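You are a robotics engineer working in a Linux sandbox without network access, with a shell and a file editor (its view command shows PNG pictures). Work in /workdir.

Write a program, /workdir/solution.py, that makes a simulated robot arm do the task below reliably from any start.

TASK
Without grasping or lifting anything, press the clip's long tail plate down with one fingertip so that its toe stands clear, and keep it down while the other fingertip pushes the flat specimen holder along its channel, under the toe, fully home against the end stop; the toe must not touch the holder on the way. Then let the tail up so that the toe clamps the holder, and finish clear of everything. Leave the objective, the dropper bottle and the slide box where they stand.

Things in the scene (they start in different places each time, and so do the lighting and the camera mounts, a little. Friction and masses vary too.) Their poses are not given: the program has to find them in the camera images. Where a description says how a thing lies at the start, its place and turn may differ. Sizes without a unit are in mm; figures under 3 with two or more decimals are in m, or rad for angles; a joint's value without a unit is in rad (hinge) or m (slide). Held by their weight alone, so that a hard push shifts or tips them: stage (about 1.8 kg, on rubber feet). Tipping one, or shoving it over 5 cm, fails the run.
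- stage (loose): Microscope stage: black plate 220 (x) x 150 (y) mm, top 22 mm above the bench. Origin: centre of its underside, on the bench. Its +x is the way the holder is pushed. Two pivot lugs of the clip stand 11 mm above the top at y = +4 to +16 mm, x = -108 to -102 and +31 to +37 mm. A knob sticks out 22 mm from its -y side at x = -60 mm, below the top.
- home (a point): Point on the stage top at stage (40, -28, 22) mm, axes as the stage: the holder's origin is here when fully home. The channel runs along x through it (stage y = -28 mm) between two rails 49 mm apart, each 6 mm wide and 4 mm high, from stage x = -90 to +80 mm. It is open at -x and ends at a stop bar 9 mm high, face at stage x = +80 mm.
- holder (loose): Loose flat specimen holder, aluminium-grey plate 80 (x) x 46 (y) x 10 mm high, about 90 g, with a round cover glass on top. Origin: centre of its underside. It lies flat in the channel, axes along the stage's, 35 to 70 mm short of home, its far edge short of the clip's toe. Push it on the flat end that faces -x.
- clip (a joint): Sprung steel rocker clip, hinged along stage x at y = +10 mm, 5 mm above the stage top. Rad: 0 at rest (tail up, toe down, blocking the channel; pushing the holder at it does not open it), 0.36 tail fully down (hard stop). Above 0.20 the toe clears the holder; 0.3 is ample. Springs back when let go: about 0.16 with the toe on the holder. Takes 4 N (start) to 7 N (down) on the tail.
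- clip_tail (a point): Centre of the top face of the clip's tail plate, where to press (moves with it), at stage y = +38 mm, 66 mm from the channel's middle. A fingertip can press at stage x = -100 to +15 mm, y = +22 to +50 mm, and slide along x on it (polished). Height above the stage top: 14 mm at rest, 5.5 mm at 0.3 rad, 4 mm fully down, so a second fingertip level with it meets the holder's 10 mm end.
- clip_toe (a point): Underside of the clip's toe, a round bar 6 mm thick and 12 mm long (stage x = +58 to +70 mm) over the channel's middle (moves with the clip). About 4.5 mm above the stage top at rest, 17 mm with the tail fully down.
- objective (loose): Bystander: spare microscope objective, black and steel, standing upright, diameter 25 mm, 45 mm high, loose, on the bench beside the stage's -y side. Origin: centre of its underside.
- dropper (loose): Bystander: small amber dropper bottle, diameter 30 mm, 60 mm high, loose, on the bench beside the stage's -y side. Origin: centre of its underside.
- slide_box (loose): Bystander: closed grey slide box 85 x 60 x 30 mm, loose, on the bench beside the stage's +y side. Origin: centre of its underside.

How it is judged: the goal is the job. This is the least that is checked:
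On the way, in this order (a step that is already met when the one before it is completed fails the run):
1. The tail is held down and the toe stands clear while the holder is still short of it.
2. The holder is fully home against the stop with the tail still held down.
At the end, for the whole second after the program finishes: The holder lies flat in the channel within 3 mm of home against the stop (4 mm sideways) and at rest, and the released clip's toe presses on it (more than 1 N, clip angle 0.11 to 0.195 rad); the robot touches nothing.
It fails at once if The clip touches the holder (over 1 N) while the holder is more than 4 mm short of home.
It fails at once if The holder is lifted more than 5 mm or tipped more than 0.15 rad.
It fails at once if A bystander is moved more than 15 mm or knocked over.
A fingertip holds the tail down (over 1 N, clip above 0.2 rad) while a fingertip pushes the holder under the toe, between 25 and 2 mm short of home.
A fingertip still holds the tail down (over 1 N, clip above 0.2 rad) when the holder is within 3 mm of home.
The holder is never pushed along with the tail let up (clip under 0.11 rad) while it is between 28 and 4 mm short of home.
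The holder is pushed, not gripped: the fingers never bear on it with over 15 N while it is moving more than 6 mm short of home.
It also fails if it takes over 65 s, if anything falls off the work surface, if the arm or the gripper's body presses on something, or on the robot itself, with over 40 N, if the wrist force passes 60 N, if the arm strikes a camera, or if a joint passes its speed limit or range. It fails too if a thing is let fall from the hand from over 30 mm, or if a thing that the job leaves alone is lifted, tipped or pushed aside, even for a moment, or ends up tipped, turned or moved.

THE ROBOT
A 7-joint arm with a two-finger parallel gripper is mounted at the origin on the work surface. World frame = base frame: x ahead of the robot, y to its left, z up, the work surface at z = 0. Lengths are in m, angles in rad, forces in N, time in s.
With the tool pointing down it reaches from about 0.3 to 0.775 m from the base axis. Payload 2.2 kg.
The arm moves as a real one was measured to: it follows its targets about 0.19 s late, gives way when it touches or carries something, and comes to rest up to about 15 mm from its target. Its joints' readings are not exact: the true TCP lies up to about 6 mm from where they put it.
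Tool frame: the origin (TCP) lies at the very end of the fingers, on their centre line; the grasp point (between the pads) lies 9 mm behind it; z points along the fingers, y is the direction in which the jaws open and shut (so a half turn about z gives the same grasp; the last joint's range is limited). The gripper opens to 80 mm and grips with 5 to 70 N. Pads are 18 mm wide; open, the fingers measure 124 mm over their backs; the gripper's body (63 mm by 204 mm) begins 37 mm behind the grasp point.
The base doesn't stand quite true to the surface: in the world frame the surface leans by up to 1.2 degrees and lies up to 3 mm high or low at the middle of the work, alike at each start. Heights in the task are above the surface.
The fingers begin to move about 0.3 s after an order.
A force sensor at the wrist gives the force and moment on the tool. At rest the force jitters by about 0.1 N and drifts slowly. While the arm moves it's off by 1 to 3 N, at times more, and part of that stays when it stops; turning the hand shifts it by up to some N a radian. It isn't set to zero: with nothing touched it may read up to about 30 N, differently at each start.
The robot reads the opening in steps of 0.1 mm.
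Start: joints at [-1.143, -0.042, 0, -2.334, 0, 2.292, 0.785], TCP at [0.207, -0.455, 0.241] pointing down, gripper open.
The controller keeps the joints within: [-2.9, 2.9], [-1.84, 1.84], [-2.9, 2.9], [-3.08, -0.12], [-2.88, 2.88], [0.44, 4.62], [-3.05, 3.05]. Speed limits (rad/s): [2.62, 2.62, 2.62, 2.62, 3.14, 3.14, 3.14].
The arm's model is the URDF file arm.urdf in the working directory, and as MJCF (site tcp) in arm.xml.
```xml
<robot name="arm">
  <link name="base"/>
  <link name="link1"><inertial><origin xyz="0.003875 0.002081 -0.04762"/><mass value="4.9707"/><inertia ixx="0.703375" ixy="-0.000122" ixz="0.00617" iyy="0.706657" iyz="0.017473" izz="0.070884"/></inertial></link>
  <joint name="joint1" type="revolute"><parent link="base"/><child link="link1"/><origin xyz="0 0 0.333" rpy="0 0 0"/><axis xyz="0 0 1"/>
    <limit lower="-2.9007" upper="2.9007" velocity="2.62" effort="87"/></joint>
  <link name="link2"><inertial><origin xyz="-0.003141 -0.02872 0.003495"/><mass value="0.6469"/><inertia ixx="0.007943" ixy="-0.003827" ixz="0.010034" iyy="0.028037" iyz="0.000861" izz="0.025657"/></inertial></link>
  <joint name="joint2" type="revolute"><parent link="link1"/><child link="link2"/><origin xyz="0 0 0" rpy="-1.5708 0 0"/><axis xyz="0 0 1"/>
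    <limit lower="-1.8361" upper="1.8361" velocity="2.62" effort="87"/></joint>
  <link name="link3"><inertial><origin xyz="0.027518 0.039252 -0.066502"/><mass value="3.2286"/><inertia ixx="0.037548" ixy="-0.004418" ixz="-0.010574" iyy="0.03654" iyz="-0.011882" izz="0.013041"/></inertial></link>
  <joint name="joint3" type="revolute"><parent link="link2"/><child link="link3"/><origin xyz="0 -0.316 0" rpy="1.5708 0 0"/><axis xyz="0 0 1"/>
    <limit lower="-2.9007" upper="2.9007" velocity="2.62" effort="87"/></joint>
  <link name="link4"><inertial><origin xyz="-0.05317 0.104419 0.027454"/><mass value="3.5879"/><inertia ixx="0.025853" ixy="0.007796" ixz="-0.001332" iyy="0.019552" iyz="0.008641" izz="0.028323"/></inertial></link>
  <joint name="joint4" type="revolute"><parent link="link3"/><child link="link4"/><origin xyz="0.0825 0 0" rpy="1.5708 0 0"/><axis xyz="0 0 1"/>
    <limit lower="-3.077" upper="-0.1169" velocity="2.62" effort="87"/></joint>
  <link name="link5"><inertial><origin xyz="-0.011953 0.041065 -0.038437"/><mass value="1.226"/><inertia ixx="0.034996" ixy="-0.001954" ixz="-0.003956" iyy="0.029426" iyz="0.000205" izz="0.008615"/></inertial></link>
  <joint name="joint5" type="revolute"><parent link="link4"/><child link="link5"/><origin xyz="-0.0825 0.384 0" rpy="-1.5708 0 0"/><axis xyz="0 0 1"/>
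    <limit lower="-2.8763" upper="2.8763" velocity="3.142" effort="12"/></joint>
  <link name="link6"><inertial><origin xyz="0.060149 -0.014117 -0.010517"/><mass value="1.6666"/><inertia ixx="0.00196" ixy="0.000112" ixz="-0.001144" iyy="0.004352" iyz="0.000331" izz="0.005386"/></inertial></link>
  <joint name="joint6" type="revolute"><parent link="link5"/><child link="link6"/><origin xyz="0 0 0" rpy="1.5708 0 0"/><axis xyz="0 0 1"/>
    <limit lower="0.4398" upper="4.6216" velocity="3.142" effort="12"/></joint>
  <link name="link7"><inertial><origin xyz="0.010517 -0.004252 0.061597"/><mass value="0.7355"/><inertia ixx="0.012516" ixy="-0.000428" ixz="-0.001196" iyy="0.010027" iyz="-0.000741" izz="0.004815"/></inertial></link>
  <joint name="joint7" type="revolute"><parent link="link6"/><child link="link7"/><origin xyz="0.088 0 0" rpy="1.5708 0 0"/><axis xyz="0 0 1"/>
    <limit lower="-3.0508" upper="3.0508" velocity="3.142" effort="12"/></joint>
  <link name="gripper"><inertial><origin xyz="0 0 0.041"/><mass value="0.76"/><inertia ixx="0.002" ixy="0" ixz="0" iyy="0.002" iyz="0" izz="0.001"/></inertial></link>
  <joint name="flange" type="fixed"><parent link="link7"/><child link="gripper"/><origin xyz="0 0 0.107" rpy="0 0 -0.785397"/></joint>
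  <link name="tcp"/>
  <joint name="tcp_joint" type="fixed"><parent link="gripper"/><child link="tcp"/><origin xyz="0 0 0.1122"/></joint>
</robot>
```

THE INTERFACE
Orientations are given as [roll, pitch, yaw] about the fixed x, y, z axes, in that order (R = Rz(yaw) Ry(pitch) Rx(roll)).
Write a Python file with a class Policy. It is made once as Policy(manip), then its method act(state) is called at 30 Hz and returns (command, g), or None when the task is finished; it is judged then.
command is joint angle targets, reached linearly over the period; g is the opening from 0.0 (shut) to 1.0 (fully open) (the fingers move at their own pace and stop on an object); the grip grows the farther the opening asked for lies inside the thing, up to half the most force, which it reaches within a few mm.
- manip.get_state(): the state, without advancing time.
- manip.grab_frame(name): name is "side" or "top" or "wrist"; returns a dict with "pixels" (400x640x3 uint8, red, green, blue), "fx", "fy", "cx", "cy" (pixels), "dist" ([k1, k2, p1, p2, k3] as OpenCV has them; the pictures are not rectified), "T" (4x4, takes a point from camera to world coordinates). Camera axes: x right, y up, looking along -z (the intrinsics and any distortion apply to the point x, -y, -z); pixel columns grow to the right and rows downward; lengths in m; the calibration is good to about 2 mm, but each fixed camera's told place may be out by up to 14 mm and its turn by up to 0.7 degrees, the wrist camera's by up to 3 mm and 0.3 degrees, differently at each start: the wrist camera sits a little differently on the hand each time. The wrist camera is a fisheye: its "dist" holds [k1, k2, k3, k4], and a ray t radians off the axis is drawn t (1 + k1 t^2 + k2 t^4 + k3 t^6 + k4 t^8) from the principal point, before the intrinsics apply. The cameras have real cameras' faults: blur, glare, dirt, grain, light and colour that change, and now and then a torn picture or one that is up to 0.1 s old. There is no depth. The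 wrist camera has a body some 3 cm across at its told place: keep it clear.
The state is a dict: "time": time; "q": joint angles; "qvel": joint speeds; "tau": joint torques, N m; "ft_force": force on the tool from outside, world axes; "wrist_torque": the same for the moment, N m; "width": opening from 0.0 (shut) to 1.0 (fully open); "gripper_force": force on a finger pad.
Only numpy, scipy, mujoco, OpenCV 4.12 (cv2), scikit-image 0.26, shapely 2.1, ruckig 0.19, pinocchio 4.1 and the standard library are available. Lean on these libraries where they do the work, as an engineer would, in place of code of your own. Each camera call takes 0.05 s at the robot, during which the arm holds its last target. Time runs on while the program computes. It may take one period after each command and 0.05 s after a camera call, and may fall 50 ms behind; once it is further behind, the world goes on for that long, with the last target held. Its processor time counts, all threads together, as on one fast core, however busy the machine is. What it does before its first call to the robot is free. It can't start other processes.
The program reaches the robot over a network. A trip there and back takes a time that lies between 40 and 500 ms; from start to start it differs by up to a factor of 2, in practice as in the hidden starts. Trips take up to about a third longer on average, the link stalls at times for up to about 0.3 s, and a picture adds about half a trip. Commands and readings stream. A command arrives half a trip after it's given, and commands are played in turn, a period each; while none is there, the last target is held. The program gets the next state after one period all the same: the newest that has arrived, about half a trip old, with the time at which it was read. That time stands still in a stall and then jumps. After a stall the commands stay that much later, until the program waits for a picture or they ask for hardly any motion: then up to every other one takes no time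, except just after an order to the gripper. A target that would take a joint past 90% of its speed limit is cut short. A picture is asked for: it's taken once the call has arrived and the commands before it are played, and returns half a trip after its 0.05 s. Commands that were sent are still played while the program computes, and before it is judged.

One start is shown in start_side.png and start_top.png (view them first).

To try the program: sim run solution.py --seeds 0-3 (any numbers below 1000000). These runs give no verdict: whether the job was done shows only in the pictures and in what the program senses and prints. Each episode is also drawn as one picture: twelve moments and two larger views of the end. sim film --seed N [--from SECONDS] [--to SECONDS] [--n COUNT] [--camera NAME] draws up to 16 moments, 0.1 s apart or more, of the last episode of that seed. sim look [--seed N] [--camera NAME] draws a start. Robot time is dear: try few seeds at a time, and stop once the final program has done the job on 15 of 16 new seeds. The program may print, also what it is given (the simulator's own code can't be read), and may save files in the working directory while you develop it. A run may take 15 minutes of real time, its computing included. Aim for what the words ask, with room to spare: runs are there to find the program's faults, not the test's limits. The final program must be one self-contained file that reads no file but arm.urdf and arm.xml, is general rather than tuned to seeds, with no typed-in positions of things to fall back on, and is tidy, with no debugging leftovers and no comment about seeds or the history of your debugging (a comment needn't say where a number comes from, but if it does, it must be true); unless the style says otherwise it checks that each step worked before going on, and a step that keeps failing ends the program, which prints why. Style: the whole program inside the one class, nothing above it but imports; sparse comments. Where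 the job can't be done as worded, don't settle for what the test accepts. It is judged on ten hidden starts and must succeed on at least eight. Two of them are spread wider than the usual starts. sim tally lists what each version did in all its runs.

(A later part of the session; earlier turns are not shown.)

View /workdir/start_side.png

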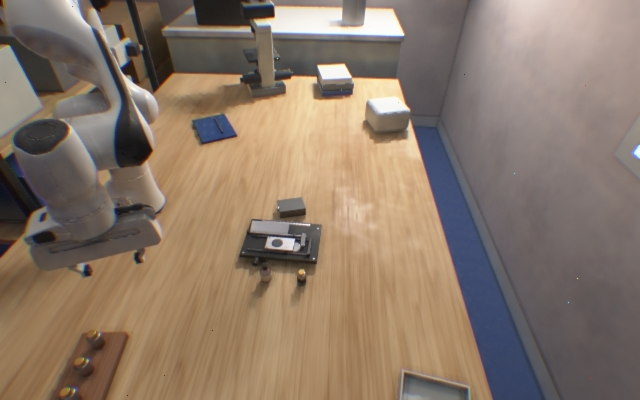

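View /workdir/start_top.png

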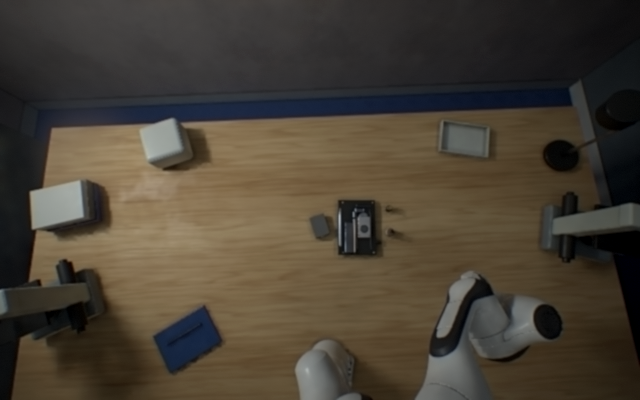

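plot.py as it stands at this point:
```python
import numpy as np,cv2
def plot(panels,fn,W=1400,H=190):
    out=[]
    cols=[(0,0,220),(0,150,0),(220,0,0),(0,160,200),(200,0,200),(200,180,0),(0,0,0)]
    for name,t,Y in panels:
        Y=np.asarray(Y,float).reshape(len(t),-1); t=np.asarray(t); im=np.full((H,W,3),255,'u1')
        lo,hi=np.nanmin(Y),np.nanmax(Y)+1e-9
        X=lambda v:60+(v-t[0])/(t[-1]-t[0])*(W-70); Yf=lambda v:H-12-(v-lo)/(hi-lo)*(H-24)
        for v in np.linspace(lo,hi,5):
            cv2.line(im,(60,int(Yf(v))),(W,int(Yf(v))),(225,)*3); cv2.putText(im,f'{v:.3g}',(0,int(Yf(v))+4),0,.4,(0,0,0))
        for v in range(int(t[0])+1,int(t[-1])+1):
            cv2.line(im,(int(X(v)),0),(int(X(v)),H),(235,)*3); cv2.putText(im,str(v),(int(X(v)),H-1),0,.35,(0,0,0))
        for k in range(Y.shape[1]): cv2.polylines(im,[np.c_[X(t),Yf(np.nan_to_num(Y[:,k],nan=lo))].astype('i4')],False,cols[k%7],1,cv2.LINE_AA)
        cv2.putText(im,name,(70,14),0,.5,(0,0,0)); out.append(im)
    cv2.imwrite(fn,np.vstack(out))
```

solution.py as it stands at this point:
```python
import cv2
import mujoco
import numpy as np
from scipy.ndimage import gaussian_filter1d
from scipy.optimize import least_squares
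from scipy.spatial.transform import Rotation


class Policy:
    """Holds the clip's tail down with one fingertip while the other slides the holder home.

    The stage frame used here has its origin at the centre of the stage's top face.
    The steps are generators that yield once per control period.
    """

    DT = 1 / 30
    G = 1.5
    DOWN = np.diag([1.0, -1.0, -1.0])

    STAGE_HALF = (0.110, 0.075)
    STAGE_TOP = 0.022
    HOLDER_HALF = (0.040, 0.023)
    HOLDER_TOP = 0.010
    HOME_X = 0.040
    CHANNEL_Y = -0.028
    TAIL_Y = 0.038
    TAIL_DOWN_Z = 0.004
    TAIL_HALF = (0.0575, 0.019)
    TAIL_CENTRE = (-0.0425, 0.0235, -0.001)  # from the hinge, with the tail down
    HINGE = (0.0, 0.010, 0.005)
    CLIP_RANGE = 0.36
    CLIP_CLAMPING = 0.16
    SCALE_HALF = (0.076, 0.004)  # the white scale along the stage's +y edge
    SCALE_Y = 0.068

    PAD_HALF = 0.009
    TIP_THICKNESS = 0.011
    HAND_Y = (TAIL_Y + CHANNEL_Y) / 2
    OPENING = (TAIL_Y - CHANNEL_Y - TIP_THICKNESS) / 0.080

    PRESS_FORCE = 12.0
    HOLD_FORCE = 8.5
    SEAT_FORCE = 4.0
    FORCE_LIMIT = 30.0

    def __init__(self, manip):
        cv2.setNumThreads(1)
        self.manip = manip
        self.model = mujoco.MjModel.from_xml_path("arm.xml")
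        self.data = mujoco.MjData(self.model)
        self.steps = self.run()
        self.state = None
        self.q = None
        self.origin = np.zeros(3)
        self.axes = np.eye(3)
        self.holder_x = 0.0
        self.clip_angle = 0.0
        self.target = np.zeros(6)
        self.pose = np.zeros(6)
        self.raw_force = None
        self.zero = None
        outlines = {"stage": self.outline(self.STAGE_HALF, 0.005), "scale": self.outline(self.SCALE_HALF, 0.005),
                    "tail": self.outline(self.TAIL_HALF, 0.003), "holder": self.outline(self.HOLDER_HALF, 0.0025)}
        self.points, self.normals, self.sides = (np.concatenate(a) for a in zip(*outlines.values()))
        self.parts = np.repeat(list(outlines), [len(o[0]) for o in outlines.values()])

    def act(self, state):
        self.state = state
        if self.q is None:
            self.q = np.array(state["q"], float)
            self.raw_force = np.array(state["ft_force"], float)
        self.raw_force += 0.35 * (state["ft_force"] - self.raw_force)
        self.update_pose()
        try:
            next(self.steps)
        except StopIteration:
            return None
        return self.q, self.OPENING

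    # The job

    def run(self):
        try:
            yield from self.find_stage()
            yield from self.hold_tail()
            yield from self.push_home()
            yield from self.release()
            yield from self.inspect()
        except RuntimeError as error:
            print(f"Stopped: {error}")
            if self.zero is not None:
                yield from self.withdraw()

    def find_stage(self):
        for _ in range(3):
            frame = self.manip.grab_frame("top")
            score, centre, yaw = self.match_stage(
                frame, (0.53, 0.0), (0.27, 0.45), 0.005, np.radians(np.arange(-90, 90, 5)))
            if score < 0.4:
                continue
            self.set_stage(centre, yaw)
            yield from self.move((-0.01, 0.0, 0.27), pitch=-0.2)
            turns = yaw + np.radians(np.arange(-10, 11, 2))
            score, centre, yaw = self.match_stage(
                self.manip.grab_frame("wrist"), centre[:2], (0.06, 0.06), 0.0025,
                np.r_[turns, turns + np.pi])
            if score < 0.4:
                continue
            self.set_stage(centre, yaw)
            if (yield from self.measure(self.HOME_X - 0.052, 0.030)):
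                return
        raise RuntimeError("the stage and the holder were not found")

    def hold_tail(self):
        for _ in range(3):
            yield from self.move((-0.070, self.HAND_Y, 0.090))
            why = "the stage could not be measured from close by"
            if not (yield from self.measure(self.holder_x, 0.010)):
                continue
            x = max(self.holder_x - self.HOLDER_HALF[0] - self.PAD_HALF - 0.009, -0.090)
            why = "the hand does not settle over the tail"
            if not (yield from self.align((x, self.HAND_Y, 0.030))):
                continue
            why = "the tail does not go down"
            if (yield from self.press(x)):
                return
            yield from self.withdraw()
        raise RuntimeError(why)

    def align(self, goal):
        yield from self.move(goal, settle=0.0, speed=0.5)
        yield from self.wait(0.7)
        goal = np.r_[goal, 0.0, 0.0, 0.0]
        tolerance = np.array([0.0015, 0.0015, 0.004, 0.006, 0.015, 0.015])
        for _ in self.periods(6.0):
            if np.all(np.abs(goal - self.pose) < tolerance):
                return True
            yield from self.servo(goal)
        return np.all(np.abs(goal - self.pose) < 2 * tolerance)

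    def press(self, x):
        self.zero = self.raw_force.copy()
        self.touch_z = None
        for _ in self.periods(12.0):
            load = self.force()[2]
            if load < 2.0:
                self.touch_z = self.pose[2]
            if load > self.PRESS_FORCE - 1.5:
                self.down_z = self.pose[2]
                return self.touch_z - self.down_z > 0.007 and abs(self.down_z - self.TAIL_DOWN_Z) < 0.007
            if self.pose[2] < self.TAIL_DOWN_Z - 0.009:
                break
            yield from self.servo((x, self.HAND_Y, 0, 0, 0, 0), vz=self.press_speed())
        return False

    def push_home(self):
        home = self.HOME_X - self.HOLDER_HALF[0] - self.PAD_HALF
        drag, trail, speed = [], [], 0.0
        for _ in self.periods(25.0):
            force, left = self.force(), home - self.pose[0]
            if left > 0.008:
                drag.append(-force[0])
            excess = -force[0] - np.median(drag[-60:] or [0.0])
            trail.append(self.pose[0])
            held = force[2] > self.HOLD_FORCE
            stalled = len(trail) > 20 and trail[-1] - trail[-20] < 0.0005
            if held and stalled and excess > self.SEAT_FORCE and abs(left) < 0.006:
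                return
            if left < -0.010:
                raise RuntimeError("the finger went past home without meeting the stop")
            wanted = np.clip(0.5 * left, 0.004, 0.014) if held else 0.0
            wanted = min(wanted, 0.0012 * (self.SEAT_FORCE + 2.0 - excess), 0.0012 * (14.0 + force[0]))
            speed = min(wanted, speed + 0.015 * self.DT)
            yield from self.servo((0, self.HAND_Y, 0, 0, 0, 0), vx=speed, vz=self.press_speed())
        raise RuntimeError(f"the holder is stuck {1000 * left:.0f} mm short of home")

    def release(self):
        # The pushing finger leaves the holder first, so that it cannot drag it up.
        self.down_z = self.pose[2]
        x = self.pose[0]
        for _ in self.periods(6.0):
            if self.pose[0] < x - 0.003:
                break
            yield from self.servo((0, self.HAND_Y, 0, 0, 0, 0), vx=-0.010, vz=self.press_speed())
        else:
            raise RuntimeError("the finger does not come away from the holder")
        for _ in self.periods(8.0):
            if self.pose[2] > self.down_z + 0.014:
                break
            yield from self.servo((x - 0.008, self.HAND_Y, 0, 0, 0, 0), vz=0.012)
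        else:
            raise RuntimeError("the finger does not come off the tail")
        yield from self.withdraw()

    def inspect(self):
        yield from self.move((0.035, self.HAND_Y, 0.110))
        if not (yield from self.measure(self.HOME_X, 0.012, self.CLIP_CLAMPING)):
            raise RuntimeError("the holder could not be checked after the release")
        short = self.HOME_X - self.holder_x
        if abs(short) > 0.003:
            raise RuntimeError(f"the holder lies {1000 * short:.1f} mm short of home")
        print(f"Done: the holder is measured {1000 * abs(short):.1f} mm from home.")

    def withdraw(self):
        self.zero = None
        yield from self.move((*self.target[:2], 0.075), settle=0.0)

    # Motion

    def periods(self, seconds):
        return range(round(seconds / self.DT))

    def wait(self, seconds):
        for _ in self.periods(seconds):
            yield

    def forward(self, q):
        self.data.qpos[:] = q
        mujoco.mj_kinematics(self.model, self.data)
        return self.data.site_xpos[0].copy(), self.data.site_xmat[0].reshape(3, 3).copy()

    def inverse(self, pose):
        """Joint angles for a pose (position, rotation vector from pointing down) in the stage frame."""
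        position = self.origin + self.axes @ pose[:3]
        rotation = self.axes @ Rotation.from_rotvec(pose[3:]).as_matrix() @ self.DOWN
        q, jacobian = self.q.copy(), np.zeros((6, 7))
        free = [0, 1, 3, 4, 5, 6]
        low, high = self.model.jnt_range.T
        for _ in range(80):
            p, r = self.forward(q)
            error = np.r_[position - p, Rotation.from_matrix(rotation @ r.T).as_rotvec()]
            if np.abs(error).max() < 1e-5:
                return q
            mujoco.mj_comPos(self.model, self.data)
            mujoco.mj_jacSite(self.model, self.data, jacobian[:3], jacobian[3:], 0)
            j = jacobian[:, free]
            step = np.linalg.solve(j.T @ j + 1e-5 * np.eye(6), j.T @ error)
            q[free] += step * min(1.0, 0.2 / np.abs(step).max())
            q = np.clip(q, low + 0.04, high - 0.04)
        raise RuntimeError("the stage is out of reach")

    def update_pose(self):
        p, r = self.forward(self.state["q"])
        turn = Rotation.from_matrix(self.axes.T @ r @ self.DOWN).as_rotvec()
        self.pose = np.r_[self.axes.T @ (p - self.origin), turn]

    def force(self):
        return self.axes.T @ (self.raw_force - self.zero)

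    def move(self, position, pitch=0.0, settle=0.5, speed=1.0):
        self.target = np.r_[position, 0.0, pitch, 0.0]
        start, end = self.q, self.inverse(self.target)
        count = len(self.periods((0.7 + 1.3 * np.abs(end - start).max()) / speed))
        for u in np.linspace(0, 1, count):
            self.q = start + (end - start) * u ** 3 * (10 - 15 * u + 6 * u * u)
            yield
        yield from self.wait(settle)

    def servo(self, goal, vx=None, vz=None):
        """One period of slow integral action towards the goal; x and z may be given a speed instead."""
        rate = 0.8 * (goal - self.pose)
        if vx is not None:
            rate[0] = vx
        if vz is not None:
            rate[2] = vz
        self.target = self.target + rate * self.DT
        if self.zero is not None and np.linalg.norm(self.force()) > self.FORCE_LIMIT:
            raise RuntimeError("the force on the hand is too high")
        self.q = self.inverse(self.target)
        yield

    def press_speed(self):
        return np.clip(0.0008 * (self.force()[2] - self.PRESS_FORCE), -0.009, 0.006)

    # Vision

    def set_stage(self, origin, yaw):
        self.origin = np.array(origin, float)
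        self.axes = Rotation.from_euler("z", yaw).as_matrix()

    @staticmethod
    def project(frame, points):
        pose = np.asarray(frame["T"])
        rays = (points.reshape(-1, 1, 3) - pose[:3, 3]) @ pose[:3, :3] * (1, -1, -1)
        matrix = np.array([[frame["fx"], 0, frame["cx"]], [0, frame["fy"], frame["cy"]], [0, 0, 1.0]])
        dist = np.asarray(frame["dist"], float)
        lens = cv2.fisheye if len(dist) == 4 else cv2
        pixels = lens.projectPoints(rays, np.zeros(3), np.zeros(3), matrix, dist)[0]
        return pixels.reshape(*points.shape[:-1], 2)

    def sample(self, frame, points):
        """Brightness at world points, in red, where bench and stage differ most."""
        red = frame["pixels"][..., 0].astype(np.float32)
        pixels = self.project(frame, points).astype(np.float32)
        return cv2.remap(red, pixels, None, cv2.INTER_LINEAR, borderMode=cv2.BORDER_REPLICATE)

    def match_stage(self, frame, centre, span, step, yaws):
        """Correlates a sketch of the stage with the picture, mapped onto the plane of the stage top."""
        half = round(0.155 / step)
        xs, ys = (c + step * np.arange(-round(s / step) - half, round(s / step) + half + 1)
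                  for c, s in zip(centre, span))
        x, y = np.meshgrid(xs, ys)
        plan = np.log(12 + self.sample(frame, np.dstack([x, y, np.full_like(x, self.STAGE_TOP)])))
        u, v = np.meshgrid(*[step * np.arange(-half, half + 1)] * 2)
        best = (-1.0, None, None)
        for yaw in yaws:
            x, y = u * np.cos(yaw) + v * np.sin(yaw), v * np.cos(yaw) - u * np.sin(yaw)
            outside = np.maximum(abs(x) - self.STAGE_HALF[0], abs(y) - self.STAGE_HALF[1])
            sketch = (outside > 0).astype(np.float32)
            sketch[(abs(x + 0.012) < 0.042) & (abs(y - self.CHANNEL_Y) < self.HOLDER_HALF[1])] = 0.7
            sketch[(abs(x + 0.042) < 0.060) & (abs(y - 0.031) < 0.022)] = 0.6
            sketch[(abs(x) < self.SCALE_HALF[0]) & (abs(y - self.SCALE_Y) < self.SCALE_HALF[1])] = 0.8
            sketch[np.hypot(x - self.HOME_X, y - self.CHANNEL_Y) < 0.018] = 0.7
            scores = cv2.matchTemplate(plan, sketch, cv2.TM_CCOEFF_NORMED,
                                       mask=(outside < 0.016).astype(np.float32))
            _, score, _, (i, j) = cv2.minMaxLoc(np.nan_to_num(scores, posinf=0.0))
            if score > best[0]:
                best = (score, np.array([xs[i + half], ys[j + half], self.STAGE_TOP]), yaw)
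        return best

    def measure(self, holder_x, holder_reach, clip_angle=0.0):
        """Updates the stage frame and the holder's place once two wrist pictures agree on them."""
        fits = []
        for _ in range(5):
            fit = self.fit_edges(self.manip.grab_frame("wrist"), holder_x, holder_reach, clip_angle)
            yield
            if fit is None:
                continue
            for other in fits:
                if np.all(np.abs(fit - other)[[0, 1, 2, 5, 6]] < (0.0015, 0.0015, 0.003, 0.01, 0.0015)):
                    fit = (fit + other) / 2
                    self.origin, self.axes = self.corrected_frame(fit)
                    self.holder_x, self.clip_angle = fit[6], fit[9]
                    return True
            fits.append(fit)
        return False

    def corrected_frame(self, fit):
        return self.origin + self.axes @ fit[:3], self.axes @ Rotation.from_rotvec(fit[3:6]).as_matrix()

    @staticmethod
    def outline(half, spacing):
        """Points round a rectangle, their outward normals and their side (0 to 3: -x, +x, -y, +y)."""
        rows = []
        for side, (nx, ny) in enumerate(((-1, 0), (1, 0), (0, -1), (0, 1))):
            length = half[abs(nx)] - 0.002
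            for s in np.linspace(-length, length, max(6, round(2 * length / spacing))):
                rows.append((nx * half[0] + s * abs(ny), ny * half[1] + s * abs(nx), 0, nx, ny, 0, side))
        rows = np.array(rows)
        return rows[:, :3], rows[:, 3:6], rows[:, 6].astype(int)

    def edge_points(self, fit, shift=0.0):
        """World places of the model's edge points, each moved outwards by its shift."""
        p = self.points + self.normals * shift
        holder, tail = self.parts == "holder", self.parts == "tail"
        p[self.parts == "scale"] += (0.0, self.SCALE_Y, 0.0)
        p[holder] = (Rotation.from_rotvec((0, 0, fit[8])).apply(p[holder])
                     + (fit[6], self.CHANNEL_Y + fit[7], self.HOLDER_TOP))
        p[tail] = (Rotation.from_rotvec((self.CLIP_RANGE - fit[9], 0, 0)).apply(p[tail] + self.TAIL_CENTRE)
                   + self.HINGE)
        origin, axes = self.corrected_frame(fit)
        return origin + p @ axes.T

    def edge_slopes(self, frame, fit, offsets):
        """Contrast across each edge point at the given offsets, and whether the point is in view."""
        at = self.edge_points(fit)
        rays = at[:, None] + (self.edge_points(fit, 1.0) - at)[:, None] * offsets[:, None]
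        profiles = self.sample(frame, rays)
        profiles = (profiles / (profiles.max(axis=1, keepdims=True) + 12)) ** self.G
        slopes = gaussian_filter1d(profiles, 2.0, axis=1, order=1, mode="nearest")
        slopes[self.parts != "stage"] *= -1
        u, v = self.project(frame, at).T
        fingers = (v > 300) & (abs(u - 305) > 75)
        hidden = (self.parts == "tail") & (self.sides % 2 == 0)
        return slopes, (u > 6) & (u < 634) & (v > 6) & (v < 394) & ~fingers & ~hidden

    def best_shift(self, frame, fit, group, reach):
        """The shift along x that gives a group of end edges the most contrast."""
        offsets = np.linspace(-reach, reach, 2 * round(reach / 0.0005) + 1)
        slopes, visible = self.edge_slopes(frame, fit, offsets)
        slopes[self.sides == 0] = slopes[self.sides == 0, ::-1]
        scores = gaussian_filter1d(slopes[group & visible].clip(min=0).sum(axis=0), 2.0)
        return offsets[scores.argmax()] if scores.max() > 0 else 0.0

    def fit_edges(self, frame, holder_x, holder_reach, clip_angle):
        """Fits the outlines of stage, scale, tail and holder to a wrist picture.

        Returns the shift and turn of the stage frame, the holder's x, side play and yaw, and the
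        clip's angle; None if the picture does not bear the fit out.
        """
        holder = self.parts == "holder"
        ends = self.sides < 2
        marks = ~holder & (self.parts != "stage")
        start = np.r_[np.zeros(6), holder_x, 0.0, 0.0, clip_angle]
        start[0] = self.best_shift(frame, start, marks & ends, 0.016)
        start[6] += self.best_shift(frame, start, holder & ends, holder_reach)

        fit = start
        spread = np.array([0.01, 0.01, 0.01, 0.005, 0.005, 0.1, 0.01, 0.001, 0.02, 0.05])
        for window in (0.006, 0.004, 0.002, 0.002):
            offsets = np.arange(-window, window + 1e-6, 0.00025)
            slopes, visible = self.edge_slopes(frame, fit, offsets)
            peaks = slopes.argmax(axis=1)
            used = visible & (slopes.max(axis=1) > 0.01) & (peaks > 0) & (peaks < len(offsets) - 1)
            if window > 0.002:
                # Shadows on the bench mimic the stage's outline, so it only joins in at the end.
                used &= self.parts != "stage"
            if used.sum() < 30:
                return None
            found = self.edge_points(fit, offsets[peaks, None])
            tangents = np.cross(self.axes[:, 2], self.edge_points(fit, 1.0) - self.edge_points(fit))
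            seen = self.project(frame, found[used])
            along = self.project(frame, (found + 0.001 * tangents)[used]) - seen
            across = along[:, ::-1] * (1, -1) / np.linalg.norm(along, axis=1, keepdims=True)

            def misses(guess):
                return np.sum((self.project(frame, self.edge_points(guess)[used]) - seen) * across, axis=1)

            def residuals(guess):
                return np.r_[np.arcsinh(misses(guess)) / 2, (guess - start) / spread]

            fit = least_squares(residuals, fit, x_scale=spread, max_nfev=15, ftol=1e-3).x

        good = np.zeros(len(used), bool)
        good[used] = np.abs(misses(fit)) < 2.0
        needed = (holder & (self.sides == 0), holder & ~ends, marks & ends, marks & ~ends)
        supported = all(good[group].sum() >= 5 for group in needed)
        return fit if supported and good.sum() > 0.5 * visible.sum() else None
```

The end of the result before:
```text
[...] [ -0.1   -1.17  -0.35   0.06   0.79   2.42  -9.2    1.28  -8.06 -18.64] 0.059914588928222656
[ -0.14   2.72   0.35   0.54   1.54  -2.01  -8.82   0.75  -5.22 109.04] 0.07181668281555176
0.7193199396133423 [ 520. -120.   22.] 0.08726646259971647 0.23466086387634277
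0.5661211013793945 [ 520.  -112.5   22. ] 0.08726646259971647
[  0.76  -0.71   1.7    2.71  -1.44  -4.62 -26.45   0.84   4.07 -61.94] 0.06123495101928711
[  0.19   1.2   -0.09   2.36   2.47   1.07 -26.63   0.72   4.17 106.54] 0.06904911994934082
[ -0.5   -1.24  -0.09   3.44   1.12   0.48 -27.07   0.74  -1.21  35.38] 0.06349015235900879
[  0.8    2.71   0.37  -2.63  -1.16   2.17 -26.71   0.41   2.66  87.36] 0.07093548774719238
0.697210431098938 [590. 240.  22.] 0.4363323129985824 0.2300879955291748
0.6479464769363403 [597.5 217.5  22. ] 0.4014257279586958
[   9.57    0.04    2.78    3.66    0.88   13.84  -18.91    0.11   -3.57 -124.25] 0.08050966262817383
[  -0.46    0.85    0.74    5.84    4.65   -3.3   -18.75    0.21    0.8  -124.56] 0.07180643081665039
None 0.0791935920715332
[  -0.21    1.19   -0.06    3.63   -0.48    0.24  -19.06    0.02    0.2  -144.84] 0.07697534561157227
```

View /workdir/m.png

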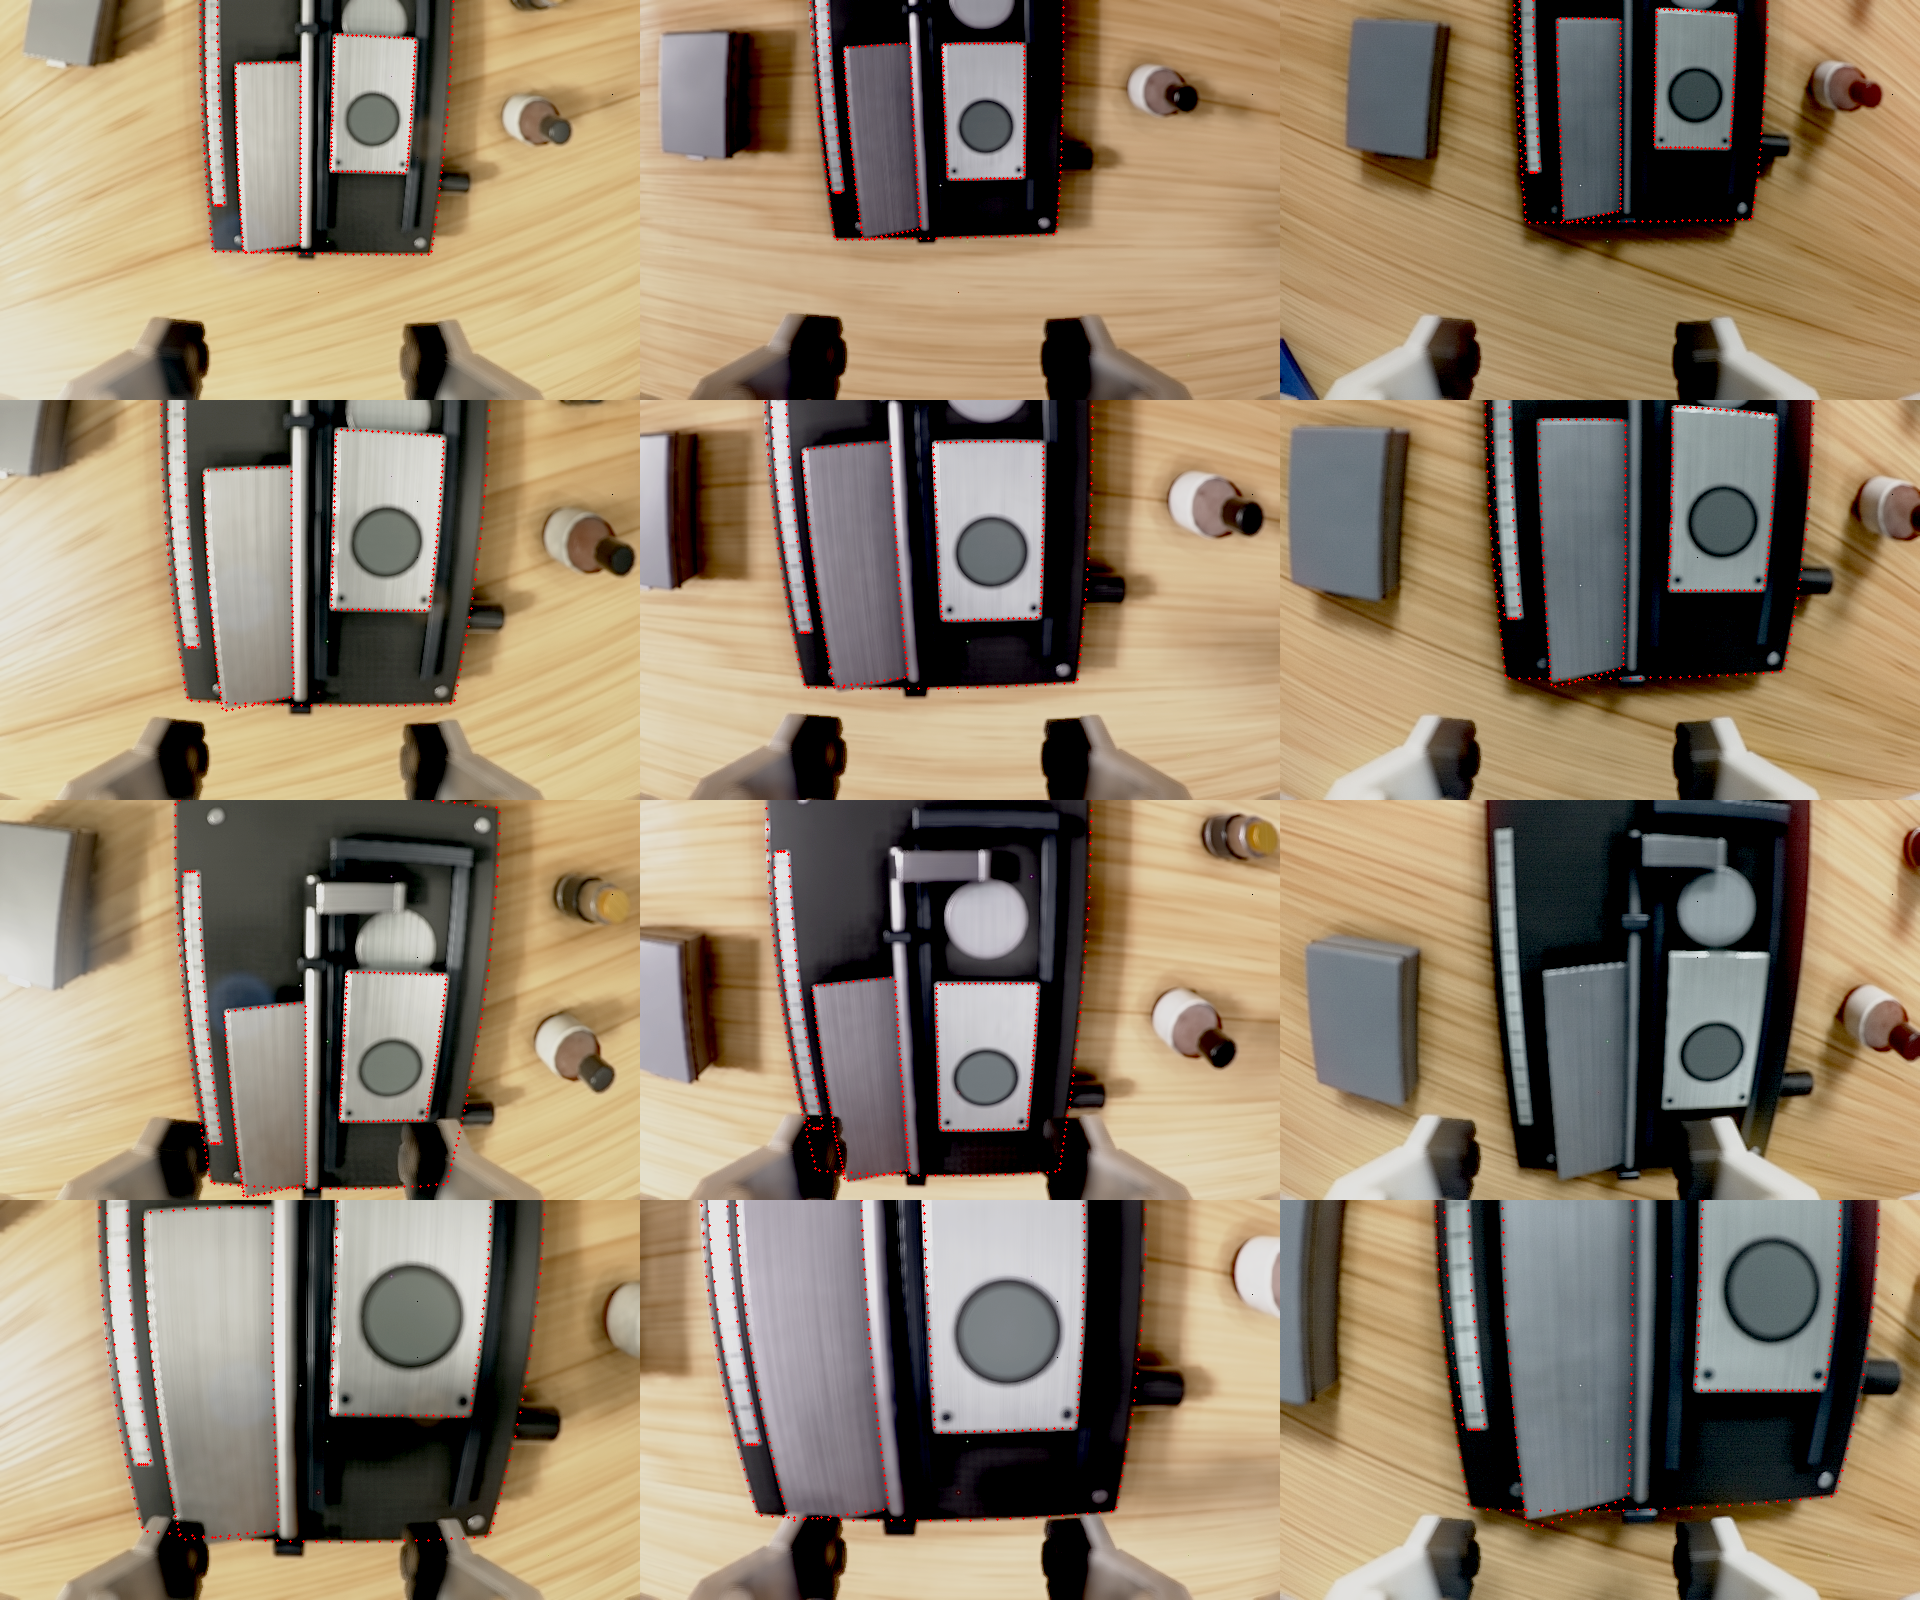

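```bash
cd /workdir; python - <<'E'
s=open('solution.py').read()
s=s.replace("    G = 1.5\n","").replace("profiles = (profiles / (profiles.max(axis=1, keepdims=True) + 12)) ** self.G","profiles /= profiles.max(axis=1, keepdims=True) + 12")
s=s.replace("self.CLIP_RANGE - fit[9], 0, 0","self.CLIP_RANGE - self.clip_angle, 0, 0").replace("holder_x, 0.0, 0.0, clip_angle]","holder_x, 0.0, 0.0]").replace("0.02, 0.05])","0.02])")
s=s.replace(", clip_angle=0.0)",")").replace("holder_reach, clip_angle)","holder_reach)").replace("0.012, self.CLIP_CLAMPING)","0.012)").replace("self.holder_x, self.clip_angle = fit[6], fit[9]","self.holder_x = fit[6]")
s=s.replace('''the holder's x, side play and yaw, and the
        clip's angle; None if''','''then the holder's x, side play and yaw;
        None if''')
s=s.replace('''    def inspect(self):
''','''    def inspect(self):
        self.clip_angle = self.CLIP_CLAMPING
''').replace("(-0.070, self.HAND_Y, 0.090)","(-0.070, self.HAND_Y, 0.080)")
open('solution.py','w').write(s)
s=open('off.py').read().replace(".03,0.)",".03)");open('off.py','w').write(s)
E
cat > mk.sh <<'E'
sed 's/^class Policy:/class Base:/' solution.py > dbg.py
cat >> dbg.py <<'X'

import pickle
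class Policy(Base):
    def __init__(s,manip):
        super().__init__(manip); s.log=[]; s.fits=[]; s.matches=[]; s.phase=''; s.tag=None
        np.set_printoptions(precision=1,suppress=True,linewidth=150)
        for n in 'find_stage hold_tail align press push_home release withdraw inspect'.split():
            setattr(s,n,s.wrap(n,getattr(s,n)))
    def wrap(s,n,f):
        def g(*a):
            s.phase=n; r=yield from f(*a)
            print(f"{s.state['time']:.1f} {n} {r}",s.pose*1000,s.force() if s.zero is not None else '', 'touch %.1f'%(1000*s.touch_z) if n=='press' else ''); return r
        return g
    def fit_edges(s,f,*a):
        r=super().fit_edges(f,*a); s.fits.append((f,a,s.origin,s.axes,s.clip_angle,r)); print('  fit',None if r is None else r*1000); return r
    def match_stage(s,f,*a):
        r=super().match_stage(f,*a); s.matches.append((f,a,r)); print('  match %.2f'%r[0],r[1]*1000,'%.0f'%np.degrees(r[2])); s.tag=s.tag or '%.0f_%.0f_%.0f'%(r[1][0]*1000,r[1][1]*1000,np.degrees(r[2])); return r
    def act(s,st):
        r=super().act(st)
        s.log.append((st['time'],s.phase,s.pose.copy(),s.target.copy(),s.force() if s.zero is not None else np.zeros(3),st['width'],st['gripper_force']))
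        if r is None: pickle.dump((s.log,s.fits,s.matches),open(f'/workdir/d/r_{s.tag}.pkl','wb')); print(s.tag)
        return r
X
E
cat > show.py <<'E'
import sys,pickle,numpy as np
from plot import plot
pan=[]
for n in sys.argv[1:]:
    log=pickle.load(open(f'd/r_{n}.pkl','rb'))[0]
    L=[l for l in log if l[1] in('align','press','push_home','release')]
    t=np.array([l[0] for l in L]); p=np.array([l[2] for l in L])*1000; c=np.array([l[3] for l in L])*1000
    pan+=[(n+' x',t,np.c_[p[:,0],c[:,0]]),('y z',t,np.c_[p[:,1],p[:,2],c[:,2]].clip(-20,20)),('rot',t,p[:,3:]),('F',t,[l[4] for l in L])]
    if len(sys.argv)==2: pan+=[('w',t,[l[5]*80 for l in L]),('gf',t,[l[6] for l in L])]
plot(pan,'m.png',H=200 if len(sys.argv)<4 else 140)
E
sh mk.sh; sim run dbg.py --seeds 3
```

```text
seed 3: ran (44.07 s, 0.07 s of it while the program computed)
  peaks (forces smoothed over 0.04 s; joint_speed as a share of its limit): {'wrist_N': 17.17, 'joint_speed': 0.35}
  printed:
      match 0.72 [ 520. -120.   22.] 5
      match 0.79 [ 520. -115.   22.] 5
      fit [  0.8  -0.5   0.7  -1.    1.4  -6.6 -27.2   0.6  -0.4]
      fit [  0.9  -0.5   0.6  -0.9   1.4  -6.5 -27.2   0.6   0.2]
    3.5 find_stage None [  -8.8   -5.6  263.7   -7.4 -168.9   -6.4]  
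      fit [  1.2   3.7   1.6   4.7   0.2   5.9 -27.1   0.9   0.1]
      fit [  1.2   3.7   1.6   4.7   0.1   5.8 -27.1   0.9   0.2]
    9.8 align True [-84.6   6.5  29.5   3.7   2.9  -6. ]  
    16.3 press True [-86.2   5.4   4.3  -0.4   0.5   2.2] [-3.2  3.7 10.5] touch 17.7
    16.3 hold_tail None [-86.2   5.4   4.3  -0.4   0.5   2.2] [-3.2  3.7 10.5] 
    31.6 push_home None [-8.6  5.2  4.5  2.6  7.1 -7.5] [-10.7   0.7  13. ] 
    40.5 withdraw None [-19.    4.2  38.2   1.7   3.7   3.2]  
    40.5 release None [-19.    4.2  38.2   1.7   3.7   3.2]  
      fit [-0.6 -2.7 -0.5  0.4  2.3  2.9 39.3  1.9  0.7]
      fit [-0.6 -2.7 -0.5  0.2  2.4  3.2 39.3  1.9 -0.4]
    Done: the holder is measured 0.7 mm from home.
    42.6 inspect None [ 31.7   4.8 106.9  -0.9 -10.4   8.4]  
    520_-120_5
seed 3 drawn, picture: /workdir/pics/film_4_3.png
1 run
```

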